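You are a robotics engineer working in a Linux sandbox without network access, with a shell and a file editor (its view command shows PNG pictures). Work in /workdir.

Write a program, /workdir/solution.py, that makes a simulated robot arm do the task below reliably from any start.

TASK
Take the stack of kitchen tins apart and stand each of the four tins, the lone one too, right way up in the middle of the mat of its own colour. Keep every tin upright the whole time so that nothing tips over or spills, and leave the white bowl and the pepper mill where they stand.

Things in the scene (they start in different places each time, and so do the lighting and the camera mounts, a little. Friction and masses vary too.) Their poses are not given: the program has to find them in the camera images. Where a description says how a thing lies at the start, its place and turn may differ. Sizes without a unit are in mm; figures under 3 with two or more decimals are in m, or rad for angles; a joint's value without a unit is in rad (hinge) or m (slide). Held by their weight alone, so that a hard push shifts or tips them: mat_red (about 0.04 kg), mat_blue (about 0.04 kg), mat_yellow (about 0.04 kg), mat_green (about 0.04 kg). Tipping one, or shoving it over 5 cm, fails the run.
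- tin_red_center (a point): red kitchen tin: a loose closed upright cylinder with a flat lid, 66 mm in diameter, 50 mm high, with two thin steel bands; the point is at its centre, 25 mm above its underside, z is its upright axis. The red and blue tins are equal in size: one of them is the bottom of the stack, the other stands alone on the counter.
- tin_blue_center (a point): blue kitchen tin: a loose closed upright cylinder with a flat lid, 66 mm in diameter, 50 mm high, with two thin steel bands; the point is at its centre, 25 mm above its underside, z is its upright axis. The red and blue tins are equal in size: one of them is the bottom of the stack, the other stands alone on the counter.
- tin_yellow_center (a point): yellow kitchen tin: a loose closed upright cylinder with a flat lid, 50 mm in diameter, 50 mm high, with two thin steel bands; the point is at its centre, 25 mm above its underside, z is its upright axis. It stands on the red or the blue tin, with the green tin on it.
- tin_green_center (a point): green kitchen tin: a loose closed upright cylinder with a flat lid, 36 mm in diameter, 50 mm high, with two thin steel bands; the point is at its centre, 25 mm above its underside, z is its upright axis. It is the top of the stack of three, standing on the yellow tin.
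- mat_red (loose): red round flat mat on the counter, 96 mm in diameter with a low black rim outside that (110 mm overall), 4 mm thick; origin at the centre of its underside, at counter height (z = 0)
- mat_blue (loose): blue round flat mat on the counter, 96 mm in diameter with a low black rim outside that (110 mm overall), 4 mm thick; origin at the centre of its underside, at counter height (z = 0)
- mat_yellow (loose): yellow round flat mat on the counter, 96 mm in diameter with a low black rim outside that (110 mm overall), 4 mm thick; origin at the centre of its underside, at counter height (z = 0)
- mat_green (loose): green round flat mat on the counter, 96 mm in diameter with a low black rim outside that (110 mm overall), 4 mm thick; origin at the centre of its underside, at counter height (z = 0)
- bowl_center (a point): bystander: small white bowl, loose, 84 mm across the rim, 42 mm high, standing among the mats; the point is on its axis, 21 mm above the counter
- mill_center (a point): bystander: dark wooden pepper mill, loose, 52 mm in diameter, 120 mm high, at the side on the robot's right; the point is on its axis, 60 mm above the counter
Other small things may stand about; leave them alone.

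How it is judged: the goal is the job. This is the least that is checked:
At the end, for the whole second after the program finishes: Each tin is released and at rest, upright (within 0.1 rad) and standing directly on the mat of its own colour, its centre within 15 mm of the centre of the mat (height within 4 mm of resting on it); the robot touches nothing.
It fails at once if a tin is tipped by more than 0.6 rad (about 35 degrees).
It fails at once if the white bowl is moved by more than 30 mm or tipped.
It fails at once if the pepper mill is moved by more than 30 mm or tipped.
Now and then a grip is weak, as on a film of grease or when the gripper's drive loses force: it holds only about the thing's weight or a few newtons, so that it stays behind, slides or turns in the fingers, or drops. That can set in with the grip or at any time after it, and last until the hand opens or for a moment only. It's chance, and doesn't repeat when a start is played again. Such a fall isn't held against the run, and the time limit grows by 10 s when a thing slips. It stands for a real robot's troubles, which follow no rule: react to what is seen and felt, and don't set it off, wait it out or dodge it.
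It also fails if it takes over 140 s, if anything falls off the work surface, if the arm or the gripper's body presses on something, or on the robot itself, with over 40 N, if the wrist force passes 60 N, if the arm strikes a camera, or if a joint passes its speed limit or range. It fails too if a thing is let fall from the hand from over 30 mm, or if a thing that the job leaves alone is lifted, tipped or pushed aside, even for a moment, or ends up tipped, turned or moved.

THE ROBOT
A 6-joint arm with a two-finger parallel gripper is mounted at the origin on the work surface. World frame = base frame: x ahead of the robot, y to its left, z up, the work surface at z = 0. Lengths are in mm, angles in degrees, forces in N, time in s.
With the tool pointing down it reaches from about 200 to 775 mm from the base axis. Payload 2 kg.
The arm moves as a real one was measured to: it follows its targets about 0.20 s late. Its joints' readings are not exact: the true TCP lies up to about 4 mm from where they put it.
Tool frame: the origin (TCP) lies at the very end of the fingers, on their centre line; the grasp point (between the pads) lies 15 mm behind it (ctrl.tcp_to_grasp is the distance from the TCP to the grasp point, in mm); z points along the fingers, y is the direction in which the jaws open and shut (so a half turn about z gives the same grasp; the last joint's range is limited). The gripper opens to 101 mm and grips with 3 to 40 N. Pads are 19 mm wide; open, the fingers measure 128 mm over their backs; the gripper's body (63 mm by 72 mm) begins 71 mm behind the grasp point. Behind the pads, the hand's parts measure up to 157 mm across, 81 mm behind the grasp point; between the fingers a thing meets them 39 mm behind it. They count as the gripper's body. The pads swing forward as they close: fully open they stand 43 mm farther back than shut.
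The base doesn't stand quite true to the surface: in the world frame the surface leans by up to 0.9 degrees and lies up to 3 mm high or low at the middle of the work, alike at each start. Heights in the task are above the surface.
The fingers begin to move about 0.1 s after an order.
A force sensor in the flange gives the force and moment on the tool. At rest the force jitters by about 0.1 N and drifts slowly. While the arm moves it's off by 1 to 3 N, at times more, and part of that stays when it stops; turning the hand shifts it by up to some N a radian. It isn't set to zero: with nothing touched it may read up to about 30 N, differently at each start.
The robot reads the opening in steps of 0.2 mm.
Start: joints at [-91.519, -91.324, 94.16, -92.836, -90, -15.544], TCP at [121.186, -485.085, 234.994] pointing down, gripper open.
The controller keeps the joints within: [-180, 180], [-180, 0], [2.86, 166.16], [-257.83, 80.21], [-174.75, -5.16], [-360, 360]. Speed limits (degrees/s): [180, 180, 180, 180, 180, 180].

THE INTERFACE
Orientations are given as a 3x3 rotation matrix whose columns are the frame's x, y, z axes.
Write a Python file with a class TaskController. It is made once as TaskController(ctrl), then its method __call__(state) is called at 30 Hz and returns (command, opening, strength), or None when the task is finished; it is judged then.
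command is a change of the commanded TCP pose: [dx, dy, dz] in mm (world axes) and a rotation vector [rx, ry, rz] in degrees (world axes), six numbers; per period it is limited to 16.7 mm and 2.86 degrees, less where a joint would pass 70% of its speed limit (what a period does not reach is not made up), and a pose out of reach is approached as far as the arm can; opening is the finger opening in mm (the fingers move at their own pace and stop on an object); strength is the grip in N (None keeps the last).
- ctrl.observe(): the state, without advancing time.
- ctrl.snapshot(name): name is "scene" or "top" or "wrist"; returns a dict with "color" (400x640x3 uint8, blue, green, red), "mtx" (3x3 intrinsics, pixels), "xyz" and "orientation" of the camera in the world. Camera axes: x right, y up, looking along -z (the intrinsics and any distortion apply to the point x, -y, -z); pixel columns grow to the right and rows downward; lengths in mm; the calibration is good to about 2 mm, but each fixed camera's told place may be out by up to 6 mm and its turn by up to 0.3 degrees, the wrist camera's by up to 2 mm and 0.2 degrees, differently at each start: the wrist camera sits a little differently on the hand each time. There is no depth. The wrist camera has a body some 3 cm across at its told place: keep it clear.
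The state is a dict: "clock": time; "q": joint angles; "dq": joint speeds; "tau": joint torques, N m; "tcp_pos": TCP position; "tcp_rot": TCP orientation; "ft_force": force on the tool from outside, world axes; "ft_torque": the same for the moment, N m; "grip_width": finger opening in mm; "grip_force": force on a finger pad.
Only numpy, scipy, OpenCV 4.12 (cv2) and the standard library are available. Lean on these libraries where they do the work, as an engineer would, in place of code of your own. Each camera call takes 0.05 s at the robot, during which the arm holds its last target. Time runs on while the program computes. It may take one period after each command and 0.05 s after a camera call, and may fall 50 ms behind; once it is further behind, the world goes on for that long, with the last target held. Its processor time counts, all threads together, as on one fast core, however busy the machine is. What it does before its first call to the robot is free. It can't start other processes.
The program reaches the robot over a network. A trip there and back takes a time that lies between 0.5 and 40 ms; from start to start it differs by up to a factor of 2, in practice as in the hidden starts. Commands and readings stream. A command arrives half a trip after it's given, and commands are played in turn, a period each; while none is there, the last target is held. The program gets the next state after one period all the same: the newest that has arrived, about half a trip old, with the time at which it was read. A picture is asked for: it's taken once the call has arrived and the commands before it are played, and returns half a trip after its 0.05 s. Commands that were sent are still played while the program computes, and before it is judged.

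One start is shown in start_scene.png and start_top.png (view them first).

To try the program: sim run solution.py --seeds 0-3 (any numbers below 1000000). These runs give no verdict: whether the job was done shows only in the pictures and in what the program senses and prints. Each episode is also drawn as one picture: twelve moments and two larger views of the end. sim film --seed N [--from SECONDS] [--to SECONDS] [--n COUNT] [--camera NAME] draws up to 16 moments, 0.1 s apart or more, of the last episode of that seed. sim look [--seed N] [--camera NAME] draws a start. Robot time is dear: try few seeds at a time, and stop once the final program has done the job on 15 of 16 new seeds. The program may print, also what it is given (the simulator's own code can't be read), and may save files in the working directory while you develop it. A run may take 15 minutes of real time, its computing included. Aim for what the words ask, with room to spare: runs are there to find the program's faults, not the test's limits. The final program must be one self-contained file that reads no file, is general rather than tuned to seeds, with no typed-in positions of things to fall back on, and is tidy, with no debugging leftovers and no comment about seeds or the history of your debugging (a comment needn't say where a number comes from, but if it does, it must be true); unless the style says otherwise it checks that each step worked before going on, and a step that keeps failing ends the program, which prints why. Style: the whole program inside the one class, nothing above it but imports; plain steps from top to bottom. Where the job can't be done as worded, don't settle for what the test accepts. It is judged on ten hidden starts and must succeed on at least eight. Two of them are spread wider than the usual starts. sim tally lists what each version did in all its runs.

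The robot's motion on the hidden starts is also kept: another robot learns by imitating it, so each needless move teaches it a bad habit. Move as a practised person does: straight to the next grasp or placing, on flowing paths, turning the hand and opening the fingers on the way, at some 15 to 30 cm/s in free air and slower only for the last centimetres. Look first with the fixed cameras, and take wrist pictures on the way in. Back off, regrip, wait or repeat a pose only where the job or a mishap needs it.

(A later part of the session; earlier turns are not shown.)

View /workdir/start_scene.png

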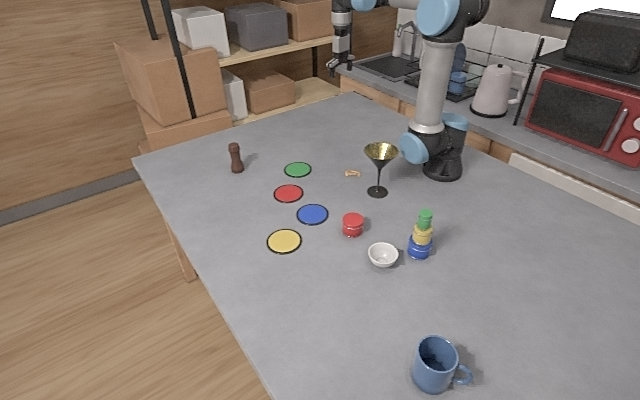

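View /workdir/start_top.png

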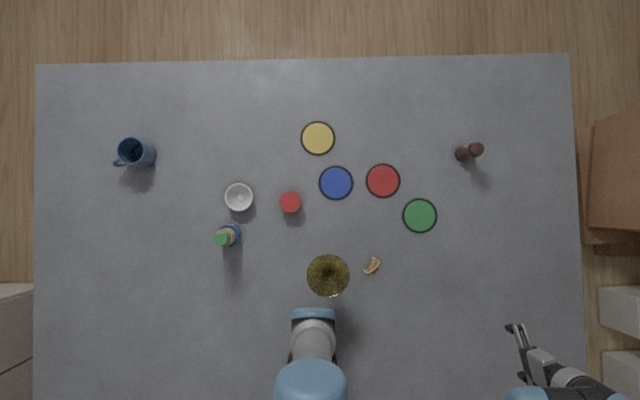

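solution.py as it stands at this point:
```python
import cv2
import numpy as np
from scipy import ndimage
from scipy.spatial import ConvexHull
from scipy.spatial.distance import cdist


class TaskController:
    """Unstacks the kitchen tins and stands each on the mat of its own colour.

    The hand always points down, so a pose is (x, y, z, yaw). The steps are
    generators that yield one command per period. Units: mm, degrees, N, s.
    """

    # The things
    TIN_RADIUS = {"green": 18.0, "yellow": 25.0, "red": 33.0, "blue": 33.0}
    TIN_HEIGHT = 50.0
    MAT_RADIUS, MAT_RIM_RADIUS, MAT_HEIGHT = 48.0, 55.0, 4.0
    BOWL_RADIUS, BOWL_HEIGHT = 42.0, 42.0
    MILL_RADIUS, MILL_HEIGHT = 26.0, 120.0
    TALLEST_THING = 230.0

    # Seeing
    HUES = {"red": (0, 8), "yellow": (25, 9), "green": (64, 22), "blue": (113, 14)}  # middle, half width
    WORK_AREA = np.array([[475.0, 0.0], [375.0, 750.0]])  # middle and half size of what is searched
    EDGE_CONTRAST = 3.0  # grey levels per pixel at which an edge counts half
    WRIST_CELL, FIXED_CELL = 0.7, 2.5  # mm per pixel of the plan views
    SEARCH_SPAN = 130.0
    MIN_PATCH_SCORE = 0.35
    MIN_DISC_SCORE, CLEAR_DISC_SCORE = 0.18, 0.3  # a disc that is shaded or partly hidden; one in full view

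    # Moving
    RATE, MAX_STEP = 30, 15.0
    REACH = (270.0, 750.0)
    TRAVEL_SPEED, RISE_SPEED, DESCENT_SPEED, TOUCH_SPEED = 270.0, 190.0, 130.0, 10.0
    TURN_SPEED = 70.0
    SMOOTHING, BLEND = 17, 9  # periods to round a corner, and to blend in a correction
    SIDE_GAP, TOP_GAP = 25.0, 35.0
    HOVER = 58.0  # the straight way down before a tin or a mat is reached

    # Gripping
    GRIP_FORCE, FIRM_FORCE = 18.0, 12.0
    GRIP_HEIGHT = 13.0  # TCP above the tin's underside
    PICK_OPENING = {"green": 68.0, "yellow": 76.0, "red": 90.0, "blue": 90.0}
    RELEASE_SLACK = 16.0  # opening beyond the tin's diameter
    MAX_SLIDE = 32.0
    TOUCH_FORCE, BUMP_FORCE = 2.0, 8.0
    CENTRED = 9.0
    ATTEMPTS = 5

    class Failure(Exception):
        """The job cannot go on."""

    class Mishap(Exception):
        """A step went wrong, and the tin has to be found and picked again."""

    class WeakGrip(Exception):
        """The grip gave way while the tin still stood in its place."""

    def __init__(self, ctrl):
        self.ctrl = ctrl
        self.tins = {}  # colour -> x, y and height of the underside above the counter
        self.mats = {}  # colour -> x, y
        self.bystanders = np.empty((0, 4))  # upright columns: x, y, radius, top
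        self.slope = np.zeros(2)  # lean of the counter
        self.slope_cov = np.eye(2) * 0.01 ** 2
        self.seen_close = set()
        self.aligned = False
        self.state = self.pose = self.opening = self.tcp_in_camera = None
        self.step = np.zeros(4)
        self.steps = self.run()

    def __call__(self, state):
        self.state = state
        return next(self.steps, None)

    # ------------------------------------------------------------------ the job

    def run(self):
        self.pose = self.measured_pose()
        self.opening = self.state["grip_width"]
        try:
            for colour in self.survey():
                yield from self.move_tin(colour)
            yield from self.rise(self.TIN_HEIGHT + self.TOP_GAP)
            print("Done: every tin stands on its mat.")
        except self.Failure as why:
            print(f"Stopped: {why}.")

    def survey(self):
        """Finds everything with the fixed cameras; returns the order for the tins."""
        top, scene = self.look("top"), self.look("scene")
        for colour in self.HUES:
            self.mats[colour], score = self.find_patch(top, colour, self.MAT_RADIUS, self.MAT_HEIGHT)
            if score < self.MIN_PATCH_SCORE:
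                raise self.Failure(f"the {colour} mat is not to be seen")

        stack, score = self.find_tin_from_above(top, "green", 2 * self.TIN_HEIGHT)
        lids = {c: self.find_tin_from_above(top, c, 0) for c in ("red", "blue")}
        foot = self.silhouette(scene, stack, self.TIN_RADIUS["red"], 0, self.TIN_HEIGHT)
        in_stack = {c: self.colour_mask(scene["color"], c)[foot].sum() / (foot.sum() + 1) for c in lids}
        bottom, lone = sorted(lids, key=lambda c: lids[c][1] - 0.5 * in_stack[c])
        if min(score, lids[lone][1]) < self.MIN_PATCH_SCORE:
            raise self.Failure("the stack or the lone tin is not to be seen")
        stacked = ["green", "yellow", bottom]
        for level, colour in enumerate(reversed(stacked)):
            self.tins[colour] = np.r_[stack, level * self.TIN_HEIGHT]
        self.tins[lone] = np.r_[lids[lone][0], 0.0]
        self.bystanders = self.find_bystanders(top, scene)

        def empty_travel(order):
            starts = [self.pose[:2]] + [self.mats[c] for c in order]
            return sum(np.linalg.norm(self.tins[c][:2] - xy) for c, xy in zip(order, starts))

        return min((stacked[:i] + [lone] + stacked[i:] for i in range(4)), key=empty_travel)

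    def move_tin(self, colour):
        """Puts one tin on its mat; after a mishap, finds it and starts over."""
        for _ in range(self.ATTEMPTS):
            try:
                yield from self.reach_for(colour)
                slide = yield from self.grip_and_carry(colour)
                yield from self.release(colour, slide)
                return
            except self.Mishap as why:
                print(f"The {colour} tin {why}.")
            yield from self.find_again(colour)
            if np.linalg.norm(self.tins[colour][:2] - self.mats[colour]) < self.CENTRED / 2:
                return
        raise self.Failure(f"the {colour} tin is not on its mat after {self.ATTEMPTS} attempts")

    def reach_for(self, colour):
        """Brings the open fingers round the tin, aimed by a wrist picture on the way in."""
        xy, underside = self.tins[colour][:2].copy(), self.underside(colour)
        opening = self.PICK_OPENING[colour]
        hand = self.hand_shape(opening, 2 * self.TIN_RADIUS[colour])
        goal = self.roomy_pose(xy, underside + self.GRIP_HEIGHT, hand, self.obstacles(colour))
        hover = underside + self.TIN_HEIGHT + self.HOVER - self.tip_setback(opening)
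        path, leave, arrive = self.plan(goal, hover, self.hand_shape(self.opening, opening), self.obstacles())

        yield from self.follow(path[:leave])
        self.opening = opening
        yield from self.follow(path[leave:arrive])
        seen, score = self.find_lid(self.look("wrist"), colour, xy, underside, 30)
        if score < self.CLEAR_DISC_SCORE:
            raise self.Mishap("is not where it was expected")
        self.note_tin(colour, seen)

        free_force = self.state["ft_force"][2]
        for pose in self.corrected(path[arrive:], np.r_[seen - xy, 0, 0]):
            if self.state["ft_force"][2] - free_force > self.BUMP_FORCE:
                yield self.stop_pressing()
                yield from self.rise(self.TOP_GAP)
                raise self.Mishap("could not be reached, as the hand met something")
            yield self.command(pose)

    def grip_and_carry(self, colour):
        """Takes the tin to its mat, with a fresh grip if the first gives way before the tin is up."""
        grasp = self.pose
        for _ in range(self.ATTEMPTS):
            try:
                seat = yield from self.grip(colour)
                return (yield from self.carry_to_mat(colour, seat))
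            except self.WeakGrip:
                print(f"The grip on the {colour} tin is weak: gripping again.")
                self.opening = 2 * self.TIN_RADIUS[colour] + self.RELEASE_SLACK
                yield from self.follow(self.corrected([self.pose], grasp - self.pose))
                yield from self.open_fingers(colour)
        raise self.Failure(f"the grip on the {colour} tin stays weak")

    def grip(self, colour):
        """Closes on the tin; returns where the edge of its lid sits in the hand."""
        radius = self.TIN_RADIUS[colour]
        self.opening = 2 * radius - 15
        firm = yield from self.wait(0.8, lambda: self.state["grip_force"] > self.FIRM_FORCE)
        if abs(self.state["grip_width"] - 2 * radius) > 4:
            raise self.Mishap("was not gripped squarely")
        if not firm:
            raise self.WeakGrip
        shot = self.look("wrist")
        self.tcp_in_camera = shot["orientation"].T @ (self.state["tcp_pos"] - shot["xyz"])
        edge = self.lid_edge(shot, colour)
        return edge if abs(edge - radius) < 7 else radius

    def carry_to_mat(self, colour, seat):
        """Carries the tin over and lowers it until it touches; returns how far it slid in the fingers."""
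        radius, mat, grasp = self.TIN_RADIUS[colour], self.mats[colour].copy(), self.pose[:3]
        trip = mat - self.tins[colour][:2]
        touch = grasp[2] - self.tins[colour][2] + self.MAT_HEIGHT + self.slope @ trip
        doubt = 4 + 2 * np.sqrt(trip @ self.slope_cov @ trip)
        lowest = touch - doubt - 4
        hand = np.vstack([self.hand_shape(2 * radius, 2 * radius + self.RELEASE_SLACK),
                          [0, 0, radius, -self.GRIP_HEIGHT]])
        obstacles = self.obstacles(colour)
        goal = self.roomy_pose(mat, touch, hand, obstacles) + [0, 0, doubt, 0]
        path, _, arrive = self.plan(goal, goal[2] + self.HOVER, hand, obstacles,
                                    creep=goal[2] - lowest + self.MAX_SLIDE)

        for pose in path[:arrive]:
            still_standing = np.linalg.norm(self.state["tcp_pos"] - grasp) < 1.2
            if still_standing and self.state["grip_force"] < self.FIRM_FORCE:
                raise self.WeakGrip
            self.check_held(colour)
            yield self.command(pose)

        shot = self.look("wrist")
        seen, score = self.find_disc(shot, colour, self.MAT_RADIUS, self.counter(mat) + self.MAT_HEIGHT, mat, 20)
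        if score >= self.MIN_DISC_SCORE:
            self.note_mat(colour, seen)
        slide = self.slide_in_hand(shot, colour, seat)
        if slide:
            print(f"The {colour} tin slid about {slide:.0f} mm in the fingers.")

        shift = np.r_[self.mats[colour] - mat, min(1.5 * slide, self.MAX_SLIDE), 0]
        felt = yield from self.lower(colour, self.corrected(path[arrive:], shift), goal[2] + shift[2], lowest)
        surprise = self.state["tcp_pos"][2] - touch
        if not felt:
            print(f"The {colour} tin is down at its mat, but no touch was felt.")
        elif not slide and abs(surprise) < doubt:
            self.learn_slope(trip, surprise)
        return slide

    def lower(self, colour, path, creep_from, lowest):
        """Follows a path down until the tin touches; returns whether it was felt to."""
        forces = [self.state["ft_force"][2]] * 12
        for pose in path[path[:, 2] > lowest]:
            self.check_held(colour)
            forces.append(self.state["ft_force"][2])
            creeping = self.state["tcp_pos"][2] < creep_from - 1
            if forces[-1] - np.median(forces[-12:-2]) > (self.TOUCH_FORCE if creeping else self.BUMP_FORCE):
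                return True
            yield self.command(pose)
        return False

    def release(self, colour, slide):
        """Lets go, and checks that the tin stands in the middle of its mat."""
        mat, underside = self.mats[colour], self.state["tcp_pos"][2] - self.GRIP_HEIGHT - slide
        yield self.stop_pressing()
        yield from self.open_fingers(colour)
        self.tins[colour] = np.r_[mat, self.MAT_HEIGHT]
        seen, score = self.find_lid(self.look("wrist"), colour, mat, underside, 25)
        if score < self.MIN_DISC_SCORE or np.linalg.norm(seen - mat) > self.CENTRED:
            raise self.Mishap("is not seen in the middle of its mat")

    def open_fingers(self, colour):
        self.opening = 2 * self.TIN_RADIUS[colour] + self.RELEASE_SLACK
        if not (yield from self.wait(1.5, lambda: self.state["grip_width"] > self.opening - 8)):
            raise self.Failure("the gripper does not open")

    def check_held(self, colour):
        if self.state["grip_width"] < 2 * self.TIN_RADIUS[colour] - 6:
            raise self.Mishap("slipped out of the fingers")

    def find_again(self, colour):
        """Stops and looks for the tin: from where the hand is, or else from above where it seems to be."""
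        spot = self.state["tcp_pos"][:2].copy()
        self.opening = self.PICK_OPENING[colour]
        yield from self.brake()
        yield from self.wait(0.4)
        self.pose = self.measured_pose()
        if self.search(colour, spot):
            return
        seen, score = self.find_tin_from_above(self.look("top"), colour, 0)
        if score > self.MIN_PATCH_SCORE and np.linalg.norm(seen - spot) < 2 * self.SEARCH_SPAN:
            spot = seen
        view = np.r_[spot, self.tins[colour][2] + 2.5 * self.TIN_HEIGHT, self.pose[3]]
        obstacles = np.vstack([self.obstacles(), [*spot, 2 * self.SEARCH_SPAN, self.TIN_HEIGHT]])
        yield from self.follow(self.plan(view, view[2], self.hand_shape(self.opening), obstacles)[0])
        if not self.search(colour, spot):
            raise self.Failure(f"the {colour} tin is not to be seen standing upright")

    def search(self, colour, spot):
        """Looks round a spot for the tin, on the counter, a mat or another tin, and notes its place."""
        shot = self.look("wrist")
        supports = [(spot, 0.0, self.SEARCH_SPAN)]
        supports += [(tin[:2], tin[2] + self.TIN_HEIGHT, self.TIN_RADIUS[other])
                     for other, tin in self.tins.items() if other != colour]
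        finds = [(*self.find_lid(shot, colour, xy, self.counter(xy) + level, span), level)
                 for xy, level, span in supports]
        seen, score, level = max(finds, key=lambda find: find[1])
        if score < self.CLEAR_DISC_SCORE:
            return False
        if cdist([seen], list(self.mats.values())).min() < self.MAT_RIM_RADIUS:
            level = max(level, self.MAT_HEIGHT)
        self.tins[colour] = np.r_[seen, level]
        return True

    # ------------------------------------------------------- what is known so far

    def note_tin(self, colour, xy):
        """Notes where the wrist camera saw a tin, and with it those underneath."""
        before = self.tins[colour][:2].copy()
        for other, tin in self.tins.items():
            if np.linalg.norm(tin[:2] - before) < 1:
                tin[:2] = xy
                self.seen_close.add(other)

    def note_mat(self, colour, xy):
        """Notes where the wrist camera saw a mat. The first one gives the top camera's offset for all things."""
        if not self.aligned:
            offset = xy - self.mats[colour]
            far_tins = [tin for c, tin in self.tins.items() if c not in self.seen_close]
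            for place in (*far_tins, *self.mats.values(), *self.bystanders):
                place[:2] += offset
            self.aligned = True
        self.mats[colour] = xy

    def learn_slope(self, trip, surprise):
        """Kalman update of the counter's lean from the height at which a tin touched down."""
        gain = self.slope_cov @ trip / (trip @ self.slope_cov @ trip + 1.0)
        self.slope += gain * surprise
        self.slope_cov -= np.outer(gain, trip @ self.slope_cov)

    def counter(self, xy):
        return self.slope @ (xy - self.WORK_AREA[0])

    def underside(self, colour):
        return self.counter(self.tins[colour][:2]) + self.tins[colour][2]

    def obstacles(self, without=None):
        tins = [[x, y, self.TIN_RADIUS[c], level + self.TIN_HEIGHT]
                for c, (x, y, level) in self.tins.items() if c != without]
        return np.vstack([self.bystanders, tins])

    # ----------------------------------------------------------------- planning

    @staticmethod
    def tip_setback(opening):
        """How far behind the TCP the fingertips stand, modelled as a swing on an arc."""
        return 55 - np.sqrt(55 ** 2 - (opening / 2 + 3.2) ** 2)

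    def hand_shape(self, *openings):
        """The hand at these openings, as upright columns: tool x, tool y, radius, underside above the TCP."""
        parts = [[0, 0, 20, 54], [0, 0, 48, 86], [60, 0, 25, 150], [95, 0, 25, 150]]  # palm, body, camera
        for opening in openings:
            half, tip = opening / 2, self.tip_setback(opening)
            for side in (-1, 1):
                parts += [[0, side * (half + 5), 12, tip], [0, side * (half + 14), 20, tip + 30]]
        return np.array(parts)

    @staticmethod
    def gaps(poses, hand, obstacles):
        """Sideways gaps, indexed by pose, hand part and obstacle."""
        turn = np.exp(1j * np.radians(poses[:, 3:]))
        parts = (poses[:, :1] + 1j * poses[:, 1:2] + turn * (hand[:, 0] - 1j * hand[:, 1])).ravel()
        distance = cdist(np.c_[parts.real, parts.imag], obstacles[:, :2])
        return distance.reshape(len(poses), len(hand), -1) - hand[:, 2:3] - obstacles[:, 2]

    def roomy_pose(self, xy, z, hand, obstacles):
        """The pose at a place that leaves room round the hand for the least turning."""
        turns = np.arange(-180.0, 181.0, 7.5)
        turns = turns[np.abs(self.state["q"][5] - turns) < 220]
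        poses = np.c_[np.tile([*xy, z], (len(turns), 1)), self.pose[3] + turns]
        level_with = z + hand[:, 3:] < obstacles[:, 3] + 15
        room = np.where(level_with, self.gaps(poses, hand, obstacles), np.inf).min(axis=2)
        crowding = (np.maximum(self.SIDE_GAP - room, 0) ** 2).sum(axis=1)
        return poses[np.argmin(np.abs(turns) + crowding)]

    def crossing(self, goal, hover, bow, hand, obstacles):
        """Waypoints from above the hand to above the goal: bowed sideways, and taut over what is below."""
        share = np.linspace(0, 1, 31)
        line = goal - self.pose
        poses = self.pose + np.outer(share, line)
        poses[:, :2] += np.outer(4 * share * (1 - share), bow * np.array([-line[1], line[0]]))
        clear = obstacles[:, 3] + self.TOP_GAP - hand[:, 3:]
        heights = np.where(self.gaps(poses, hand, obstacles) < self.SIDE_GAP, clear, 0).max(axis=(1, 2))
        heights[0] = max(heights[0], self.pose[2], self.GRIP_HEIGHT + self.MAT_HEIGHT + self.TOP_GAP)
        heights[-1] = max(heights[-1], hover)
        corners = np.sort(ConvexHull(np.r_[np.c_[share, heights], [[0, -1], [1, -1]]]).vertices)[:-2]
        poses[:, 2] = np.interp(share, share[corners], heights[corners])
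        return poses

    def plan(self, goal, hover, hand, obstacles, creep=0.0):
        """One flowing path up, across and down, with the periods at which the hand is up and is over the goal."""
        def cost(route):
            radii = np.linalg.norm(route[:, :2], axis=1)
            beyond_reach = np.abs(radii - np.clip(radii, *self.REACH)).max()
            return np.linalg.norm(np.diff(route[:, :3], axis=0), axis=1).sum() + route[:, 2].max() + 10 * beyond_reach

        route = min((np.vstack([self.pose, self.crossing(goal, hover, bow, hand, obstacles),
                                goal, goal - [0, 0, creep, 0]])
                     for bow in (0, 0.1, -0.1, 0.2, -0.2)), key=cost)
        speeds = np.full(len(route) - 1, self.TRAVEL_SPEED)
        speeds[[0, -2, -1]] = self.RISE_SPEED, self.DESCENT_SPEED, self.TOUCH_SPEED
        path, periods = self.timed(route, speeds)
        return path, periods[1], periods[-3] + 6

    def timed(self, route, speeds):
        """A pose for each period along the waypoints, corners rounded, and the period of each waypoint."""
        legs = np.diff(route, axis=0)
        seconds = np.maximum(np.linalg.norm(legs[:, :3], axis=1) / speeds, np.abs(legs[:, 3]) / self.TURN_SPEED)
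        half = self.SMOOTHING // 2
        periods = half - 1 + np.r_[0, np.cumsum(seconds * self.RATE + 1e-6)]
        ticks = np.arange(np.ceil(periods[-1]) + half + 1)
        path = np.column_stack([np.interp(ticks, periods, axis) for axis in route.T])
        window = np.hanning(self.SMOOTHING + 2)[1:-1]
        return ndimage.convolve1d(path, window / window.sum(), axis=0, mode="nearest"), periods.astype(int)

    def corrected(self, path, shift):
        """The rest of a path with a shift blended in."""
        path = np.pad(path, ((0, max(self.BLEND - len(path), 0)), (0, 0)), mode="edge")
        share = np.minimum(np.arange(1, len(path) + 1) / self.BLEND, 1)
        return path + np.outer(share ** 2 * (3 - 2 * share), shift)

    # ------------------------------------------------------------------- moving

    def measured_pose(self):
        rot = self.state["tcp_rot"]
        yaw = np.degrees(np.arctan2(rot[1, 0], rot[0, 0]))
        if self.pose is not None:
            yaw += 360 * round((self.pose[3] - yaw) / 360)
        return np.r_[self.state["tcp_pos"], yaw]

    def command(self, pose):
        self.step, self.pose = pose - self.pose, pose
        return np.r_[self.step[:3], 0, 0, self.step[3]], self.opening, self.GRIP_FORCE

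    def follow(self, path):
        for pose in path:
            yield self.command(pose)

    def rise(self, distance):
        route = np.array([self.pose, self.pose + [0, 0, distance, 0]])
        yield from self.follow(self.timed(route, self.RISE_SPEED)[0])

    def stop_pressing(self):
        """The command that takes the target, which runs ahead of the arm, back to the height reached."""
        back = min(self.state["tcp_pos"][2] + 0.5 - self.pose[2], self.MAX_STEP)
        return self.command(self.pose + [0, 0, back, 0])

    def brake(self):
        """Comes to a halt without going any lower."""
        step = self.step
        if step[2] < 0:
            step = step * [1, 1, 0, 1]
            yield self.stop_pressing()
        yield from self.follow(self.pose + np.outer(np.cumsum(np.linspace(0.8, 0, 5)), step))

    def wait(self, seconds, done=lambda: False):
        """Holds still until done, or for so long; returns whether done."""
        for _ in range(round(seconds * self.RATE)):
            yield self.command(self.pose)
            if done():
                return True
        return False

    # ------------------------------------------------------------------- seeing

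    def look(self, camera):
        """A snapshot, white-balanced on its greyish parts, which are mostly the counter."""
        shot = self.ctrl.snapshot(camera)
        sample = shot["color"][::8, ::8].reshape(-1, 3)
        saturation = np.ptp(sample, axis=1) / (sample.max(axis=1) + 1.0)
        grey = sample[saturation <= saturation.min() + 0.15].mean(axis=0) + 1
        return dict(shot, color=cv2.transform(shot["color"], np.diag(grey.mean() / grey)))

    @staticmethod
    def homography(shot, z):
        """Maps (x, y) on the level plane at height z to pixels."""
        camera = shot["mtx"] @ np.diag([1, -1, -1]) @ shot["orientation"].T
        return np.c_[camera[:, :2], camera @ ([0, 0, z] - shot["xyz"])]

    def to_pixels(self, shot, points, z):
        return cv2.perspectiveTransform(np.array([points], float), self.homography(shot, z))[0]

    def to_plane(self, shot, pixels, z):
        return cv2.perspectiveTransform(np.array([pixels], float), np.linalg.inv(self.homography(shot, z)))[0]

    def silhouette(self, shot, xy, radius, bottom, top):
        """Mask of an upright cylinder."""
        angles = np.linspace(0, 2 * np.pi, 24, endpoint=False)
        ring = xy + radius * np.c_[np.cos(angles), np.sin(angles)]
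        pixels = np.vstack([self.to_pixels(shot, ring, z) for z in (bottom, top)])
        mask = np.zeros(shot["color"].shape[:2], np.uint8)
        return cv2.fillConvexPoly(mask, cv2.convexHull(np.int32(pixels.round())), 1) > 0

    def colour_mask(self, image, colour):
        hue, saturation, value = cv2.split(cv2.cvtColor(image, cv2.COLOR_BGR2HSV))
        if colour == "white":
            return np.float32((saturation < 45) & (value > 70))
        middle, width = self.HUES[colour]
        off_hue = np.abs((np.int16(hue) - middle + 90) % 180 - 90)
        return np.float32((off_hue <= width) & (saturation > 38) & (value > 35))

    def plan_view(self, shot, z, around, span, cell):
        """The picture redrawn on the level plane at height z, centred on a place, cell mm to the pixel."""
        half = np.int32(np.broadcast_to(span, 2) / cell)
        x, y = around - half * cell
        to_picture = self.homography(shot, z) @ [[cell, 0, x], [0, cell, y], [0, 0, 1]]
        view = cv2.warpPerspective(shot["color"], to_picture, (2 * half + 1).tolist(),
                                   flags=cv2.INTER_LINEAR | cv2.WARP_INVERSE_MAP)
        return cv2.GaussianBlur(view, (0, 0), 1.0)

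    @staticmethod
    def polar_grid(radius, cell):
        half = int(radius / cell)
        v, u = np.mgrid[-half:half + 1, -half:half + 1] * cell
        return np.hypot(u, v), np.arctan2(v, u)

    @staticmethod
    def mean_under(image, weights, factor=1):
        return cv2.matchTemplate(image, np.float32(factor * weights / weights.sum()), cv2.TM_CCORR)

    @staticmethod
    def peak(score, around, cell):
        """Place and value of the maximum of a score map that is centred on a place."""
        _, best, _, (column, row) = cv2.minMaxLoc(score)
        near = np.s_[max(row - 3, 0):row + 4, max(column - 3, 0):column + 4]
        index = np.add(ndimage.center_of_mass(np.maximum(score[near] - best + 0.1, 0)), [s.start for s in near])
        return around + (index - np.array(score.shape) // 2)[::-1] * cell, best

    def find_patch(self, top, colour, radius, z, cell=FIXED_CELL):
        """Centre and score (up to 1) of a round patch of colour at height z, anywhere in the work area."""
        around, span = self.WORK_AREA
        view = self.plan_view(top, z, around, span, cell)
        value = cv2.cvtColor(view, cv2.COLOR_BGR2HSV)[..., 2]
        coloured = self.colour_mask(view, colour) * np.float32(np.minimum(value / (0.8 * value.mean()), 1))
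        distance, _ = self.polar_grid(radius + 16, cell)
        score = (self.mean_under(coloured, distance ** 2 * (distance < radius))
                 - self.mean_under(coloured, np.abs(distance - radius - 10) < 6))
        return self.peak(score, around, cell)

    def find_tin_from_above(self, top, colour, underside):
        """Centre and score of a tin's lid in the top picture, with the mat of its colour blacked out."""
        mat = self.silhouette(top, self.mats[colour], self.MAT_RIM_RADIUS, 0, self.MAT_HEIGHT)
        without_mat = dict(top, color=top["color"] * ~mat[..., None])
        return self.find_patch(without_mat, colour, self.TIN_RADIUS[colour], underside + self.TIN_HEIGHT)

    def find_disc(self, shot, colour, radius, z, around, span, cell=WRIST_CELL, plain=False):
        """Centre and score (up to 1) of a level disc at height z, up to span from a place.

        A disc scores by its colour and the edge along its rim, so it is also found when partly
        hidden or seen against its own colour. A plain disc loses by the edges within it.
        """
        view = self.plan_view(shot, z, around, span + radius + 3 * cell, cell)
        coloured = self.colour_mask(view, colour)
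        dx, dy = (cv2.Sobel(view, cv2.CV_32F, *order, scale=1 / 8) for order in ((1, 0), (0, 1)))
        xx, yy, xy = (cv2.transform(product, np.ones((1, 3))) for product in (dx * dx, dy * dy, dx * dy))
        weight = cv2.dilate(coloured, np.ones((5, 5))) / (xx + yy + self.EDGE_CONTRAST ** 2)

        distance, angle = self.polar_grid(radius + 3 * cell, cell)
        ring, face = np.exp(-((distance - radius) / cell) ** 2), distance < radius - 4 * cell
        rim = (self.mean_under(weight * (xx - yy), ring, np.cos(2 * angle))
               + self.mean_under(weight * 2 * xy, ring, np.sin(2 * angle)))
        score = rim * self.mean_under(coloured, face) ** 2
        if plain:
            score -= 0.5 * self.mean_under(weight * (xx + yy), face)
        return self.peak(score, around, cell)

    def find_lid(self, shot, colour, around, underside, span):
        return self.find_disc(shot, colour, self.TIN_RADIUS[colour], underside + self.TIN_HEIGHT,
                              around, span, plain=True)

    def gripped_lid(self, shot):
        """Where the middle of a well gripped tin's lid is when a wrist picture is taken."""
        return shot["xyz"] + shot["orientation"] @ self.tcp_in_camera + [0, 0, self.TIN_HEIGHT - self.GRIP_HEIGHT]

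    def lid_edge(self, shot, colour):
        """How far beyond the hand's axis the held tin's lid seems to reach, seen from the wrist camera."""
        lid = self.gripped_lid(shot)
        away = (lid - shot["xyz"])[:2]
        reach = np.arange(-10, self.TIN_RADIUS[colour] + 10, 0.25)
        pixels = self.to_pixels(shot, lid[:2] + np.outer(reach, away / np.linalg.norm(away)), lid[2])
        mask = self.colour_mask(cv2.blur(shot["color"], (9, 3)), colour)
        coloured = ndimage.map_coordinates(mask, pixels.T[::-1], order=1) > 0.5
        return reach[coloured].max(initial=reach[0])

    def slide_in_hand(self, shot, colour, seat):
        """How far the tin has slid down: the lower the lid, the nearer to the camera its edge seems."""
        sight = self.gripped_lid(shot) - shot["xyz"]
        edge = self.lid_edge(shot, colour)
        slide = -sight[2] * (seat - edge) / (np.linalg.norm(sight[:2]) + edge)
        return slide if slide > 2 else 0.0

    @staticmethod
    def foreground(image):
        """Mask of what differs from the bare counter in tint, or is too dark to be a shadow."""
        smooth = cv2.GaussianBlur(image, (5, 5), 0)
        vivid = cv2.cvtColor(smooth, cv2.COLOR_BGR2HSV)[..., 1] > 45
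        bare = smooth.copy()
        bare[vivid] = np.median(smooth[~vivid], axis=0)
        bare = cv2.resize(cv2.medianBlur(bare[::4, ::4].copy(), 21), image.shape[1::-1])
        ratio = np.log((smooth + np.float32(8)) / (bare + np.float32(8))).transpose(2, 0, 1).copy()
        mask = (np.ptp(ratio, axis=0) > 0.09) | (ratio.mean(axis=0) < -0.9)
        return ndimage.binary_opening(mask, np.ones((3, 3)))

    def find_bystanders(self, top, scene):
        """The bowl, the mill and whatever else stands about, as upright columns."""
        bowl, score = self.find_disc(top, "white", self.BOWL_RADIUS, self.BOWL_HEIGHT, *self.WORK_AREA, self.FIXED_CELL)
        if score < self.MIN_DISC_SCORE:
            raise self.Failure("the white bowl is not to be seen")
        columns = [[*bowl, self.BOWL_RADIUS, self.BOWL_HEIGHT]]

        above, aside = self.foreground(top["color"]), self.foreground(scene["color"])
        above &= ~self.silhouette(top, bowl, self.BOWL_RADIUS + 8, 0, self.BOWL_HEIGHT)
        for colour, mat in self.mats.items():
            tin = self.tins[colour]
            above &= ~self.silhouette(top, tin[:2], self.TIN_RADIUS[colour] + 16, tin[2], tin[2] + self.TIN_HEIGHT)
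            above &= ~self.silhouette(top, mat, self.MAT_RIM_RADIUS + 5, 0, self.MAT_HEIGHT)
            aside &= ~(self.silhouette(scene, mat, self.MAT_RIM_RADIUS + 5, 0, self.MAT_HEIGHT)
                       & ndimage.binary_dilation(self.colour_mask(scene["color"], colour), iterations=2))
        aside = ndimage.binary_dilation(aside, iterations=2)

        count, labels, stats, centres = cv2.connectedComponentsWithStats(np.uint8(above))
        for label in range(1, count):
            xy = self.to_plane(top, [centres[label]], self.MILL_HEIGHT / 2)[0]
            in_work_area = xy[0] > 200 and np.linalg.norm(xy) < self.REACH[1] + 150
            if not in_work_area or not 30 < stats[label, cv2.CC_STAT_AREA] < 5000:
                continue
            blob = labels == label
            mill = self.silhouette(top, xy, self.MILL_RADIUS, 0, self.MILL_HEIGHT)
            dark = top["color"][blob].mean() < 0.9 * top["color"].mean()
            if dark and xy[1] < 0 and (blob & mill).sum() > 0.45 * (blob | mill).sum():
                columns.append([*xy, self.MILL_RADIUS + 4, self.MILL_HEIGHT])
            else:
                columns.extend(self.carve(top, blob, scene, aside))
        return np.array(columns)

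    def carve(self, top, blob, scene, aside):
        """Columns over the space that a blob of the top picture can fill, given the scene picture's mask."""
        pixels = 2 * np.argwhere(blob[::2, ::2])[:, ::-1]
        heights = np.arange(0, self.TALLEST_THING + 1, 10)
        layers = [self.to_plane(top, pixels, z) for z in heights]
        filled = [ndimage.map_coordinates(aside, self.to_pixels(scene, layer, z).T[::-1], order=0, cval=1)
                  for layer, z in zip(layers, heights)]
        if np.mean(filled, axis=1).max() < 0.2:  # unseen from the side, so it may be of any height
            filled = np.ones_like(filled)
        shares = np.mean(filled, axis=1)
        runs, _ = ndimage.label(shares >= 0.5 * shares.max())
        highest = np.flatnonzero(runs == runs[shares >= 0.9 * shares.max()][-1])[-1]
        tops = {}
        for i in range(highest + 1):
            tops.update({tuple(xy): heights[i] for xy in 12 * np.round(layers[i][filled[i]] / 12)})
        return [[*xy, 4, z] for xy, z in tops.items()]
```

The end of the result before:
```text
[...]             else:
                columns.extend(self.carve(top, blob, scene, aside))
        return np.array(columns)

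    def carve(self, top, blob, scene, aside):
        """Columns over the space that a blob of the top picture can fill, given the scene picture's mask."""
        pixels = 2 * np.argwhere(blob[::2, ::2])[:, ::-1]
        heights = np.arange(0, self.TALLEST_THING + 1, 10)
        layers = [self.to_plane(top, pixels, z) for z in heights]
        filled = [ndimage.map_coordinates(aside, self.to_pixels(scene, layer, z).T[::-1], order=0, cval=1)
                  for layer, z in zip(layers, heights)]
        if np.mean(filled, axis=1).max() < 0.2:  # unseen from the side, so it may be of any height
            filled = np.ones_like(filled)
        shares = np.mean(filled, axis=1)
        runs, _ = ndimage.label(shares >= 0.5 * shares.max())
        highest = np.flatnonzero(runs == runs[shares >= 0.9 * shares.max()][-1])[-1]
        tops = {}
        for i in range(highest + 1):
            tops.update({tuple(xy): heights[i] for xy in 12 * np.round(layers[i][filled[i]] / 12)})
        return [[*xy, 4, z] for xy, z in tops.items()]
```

```bash
cd /workdir; python3 - <<'E'
exec(open('ed.py').read())
rep("def crossing(self, goal, hover, bow,","def crossing(self, goal, lift, hover, bow,")
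rep("max(heights[0], self.pose[2], self.GRIP_HEIGHT + self.MAT_HEIGHT + self.TOP_GAP)","max(heights[0], self.pose[2] + lift, self.MAT_HEIGHT + self.TOP_GAP)")
rep("obstacles, creep=0.0):","obstacles, lift=0.0, creep=0.0):")
rep("self.crossing(goal, hover, bow,","self.crossing(goal, lift, hover, bow,")
rep("                                    creep=goal[2]","                                    lift=self.LIFT, creep=goal[2]")
rep("    HOVER = 58.0","    LIFT = 55.0  # the straight way up, so that a tin that stays behind is not dragged along\n    HOVER = 58.0")
save()
E
sim run solution.py --seeds 1000-1007
```

```text
seed 1000: ran (27.63 s, 0.14 s of it while the program computed)
  peaks (forces smoothed over 0.04 s; joint_speed as a share of its limit): {'wrist_N': 11.69, 'joint_speed': 0.44}
  printed:
    Done: every tin stands on its mat.
seed 1001: ran (26.41 s, 0.13 s of it while the program computed)
  peaks (forces smoothed over 0.04 s; joint_speed as a share of its limit): {'wrist_N': 12.08, 'joint_speed': 0.2}
  printed:
    Done: every tin stands on its mat.
seed 1002: ran (30.7 s, 0.17 s of it while the program computed)
  peaks (forces smoothed over 0.04 s; joint_speed as a share of its limit): {'wrist_N': 16.55, 'joint_speed': 0.36}
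  printed:
    Done: every tin stands on its mat.
seed 1003: ran (33.44 s, 0.16 s of it while the program computed)
  peaks (forces smoothed over 0.04 s; joint_speed as a share of its limit): {'wrist_N': 15.66, 'joint_speed': 0.32}
  printed:
    Done: every tin stands on its mat.
seed 1004: ran (34.63 s, 0.13 s of it while the program computed)
  peaks (forces smoothed over 0.04 s; joint_speed as a share of its limit): {'wrist_N': 17.35, 'joint_speed': 0.25}
  printed:
    Done: every tin stands on its mat.
seed 1005: ran (28.53 s, 0.12 s of it while the program computed)
  peaks (forces smoothed over 0.04 s; joint_speed as a share of its limit): {'wrist_N': 16.81, 'joint_speed': 0.22}
  printed:
    Done: every tin stands on its mat.
seed 1006: ran (29.79 s, 0.06 s of it while the program computed)
  peaks (forces smoothed over 0.04 s; joint_speed as a share of its limit): {'wrist_N': 12.08, 'joint_speed': 0.23}
  printed:
    Done: every tin stands on its mat.
seed 1007: ran (36.79 s, 0.12 s of it while the program computed)
  peaks (forces smoothed over 0.04 s; joint_speed as a share of its limit): {'wrist_N': 18.54, 'joint_speed': 0.2}
  printed:
    The blue tin slid about 2 mm in the fingers.
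    The red tin slipped out of the fingers.
    Done: every tin stands on its mat.
seed 1000 drawn, picture: /workdir/pics/film_32_1000.png
seed 1001 drawn, picture: /workdir/pics/film_32_1001.png
seed 1002 drawn, picture: /workdir/pics/film_32_1002.png
seed 1003 drawn, picture: /workdir/pics/film_32_1003.png
seed 1004 drawn, picture: /workdir/pics/film_32_1004.png
seed 1005 drawn, picture: /workdir/pics/film_32_1005.png
seed 1006 drawn, picture: /workdir/pics/film_32_1006.png
seed 1007 drawn, picture: /workdir/pics/film_32_1007.png
8 run
```

```bash
cd /workdir; cat > ends.py <<'E'
import sys,glob,cv2,numpy as np
o=[]
for s in range(int(sys.argv[1]),int(sys.argv[2])+1):
    im=cv2.imread(glob.glob(f'pics/film_*_{s}.png')[0])
    z=lambda i: cv2.resize(i[60:225,100:320],(400,300),interpolation=cv2.INTER_CUBIC)
    a,b=im[0:225,0:300],im[450:675,900:1200]
    c=lambda i: cv2.resize(i[65:225,80:260],(337,300),interpolation=cv2.INTER_CUBIC)
    o.append(np.hstack([c(b),c(cv2.convertScaleAbs(cv2.absdiff(a,b),alpha=3)),im[740:1040,170:470]]))
cv2.imwrite('pics/a.png',np.vstack([np.hstack(o[i:i+2]) for i in range(0,len(o),2)]))
E
python3 ends.py 1000 1007
```

View /workdir/pics/a.png

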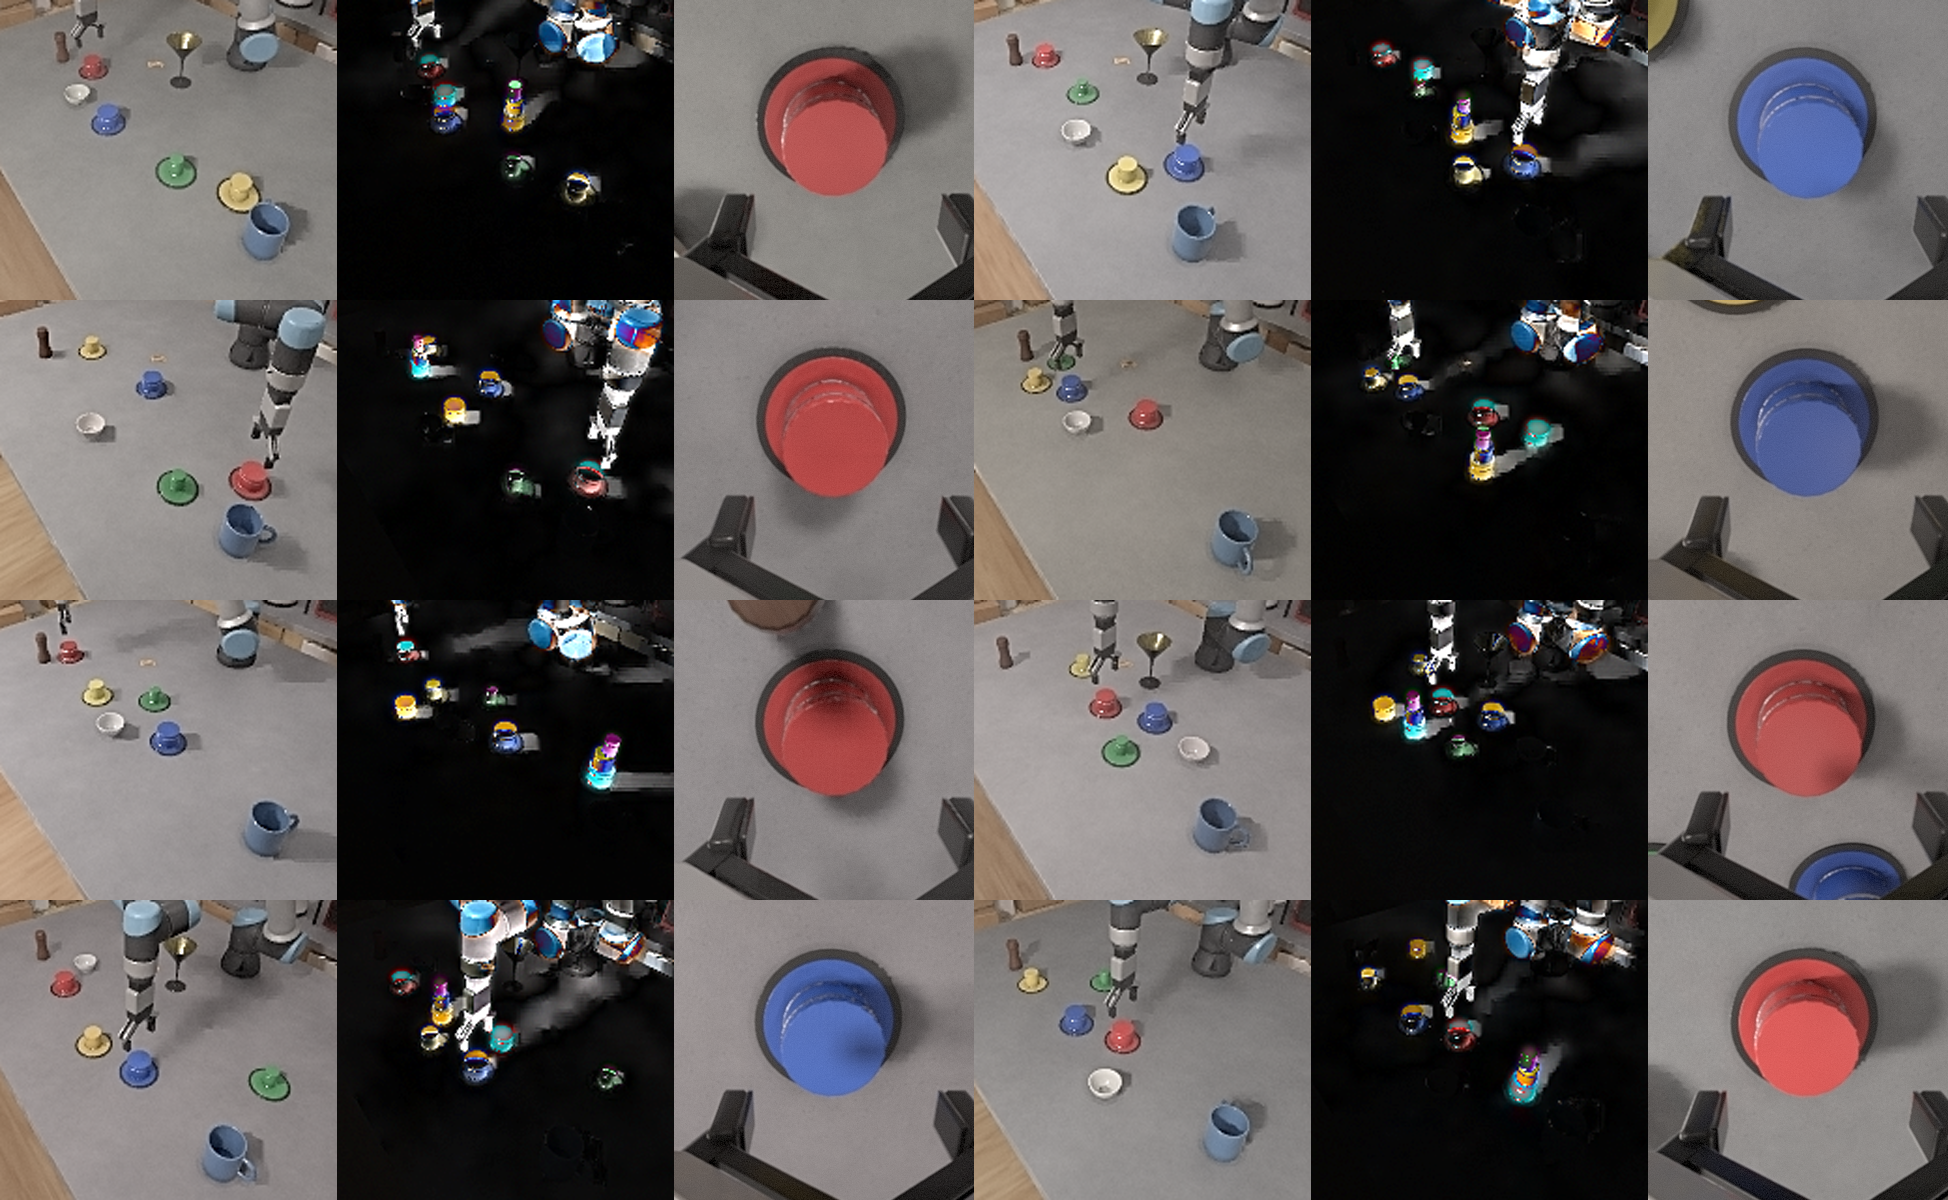

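```bash
cd /workdir; sim run solution.py --seeds 1008-1015 | grep -v drawn; python3 ends.py 1008 1015; f=$(sim film --seed 1003 --n 4 --camera scene | grep -o '/workdir.*png'); cp $f pics/b.png; sim tally
```

View /workdir/pics/a.png

View /workdir/pics/b.png

```text
seed 1008: ran (30.93 s, 0.14 s of it while the program computed)
  peaks (forces smoothed over 0.04 s; joint_speed as a share of its limit): {'wrist_N': 13.39, 'joint_speed': 0.18}
  printed:
    Done: every tin stands on its mat.
seed 1009: ran (27.93 s, 0.14 s of it while the program computed)
  peaks (forces smoothed over 0.04 s; joint_speed as a share of its limit): {'wrist_N': 9.57, 'joint_speed': 0.24}
  printed:
    Done: every tin stands on its mat.
seed 1010: ran (37.93 s, 0.14 s of it while the program computed)
  peaks (forces smoothed over 0.04 s; joint_speed as a share of its limit): {'wrist_N': 17.87, 'joint_speed': 0.36}
  printed:
    Done: every tin stands on its mat.
seed 1011: ran (31.32 s, 0.13 s of it while the program computed)
  peaks (forces smoothed over 0.04 s; joint_speed as a share of its limit): {'wrist_N': 19.92, 'joint_speed': 0.22}
  printed:
    Done: every tin stands on its mat.
seed 1012: ran (30.61 s, 0.12 s of it while the program computed)
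  peaks (forces smoothed over 0.04 s; joint_speed as a share of its limit): {'wrist_N': 14.77, 'joint_speed': 0.27}
  printed:
    The green tin slid about 3 mm in the fingers.
    Done: every tin stands on its mat.
seed 1013: ran (32.92 s, 0.12 s of it while the program computed)
  peaks (forces smoothed over 0.04 s; joint_speed as a share of its limit): {'wrist_N': 15.69, 'joint_speed': 0.27}
  printed:
    Done: every tin stands on its mat.
seed 1014: ran (27.37 s, 0.11 s of it while the program computed)
  peaks (forces smoothed over 0.04 s; joint_speed as a share of its limit): {'wrist_N': 17.04, 'joint_speed': 0.18}
  printed:
    Done: every tin stands on its mat.
seed 1015: ran (25.89 s, 0.13 s of it while the program computed)
  peaks (forces smoothed over 0.04 s; joint_speed as a share of its limit): {'wrist_N': 15.47, 'joint_speed': 0.22}
  printed:
    Done: every tin stands on its mat.
8 run
version 1, probe.py: 2 runs, on seeds 0-1; peak wrist force 0 N, highest fall 0 mm, largest shift of a thing to be left alone 0 mm
version 2, probe.py: 1 runs, on seeds 0; peak wrist force 35 N, highest fall 0 mm, largest shift of a thing to be left alone 0 mm
version 3, dev.py: 3 runs, on seeds 0-2; peak wrist force 20 N, highest fall 0 mm, largest shift of a thing to be left alone 0 mm
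version 4, dev.py: 6 runs, on seeds 3-8; peak wrist force 26 N, highest fall 0 mm, largest shift of a thing to be left alone 0 mm
version 5, dev.py: 6 runs, on seeds 9-14; peak wrist force 18 N, highest fall 0 mm, largest shift of a thing to be left alone 0 mm
version 6, droptest.py: 2 runs, on seeds 22-23; peak wrist force 29 N, highest fall 53 mm, largest shift of a thing to be left alone 0 mm
version 7, dev.py: 4 runs, on seeds 42-44,47; peak wrist force 21 N, highest fall 0 mm, largest shift of a thing to be left alone 0 mm
version 8, solution.py as it stands: 16 runs, on seeds 1000-1015; peak wrist force 20 N, highest fall 0 mm, largest shift of a thing to be left alone 0 mm
```

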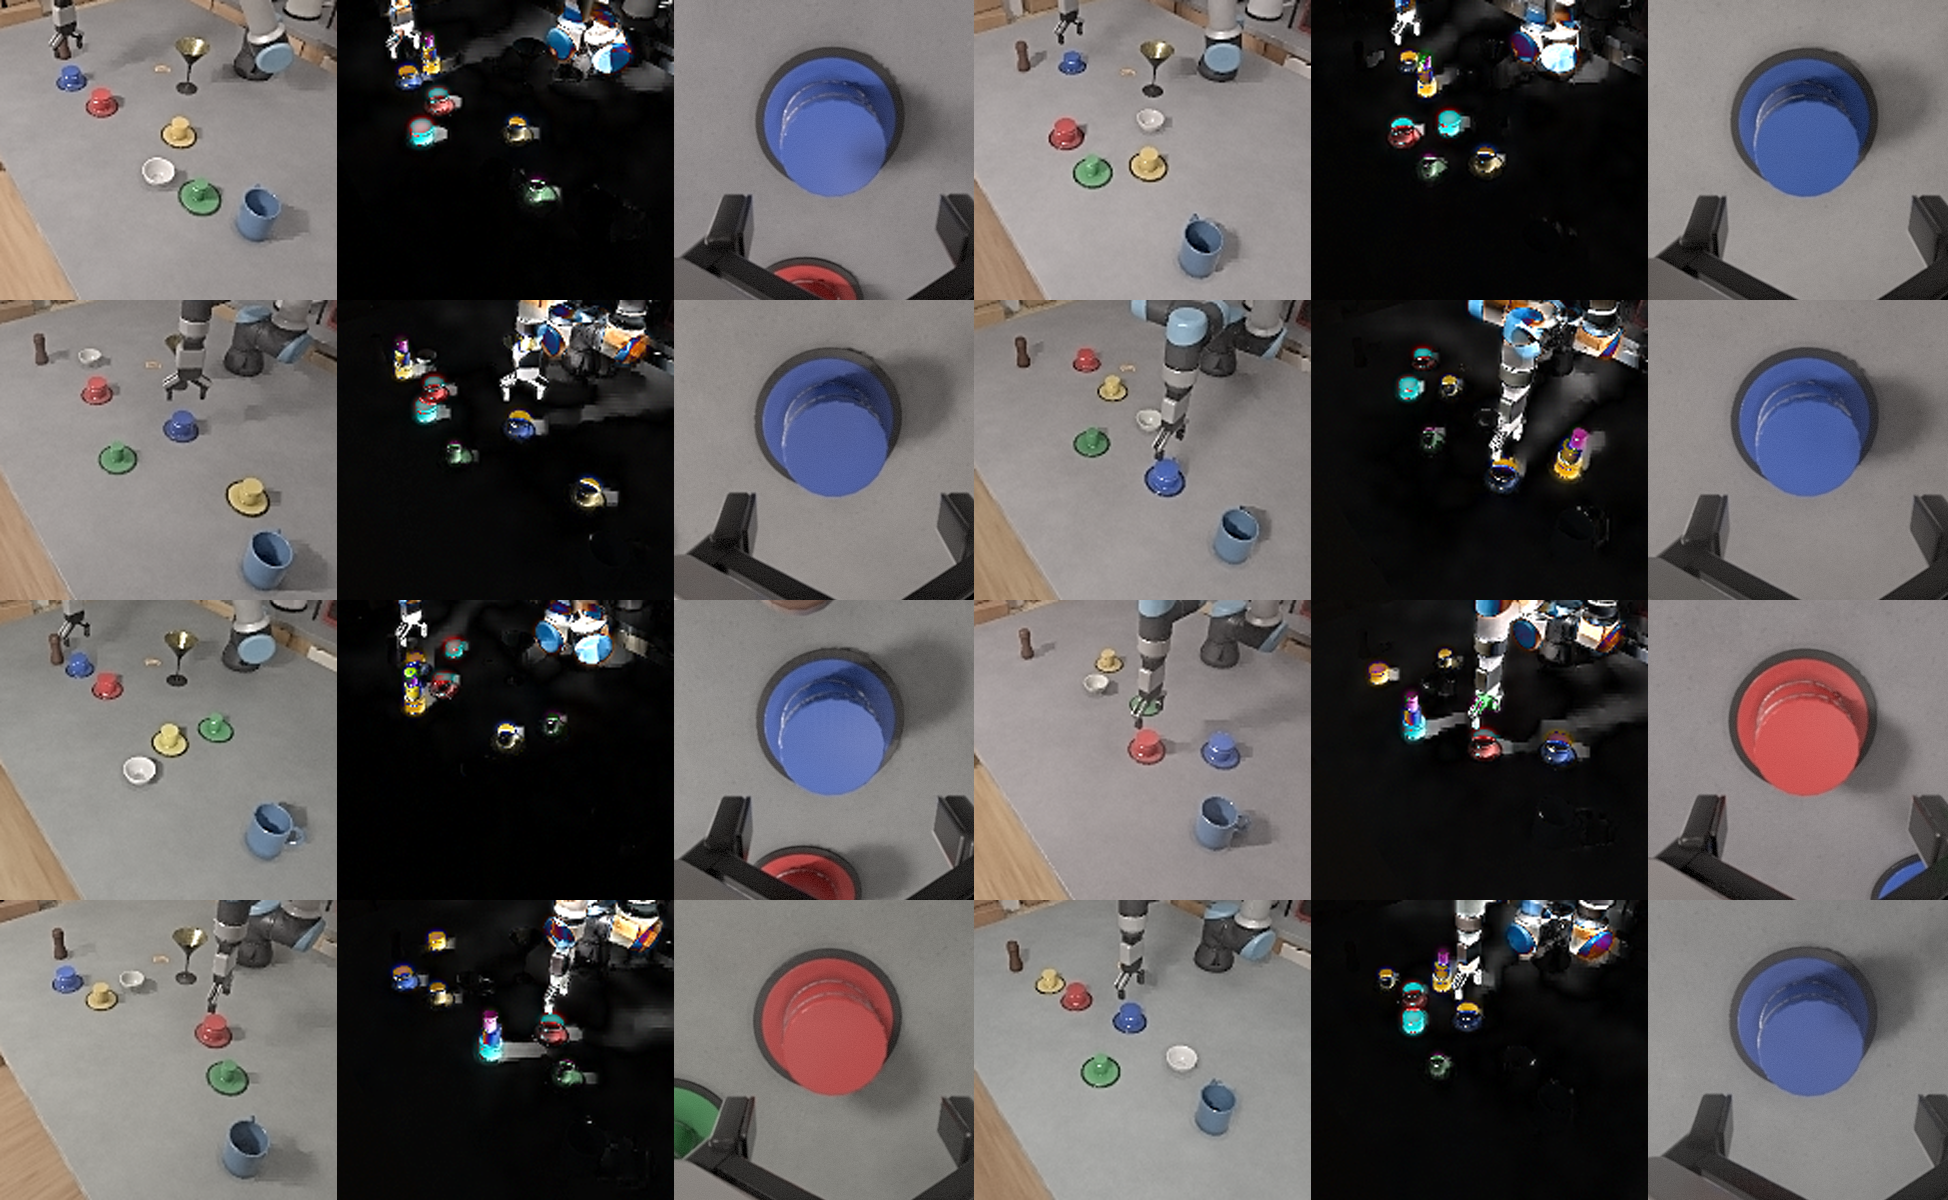

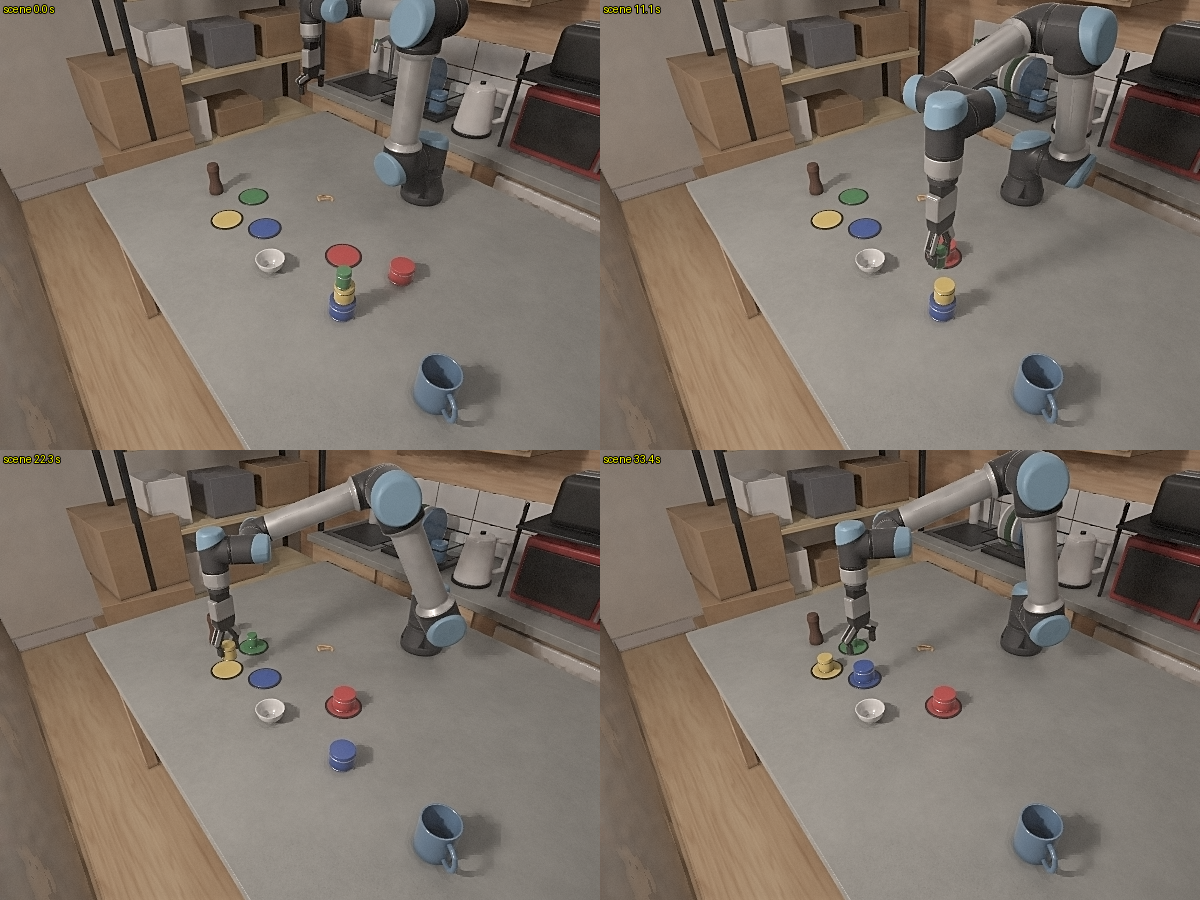

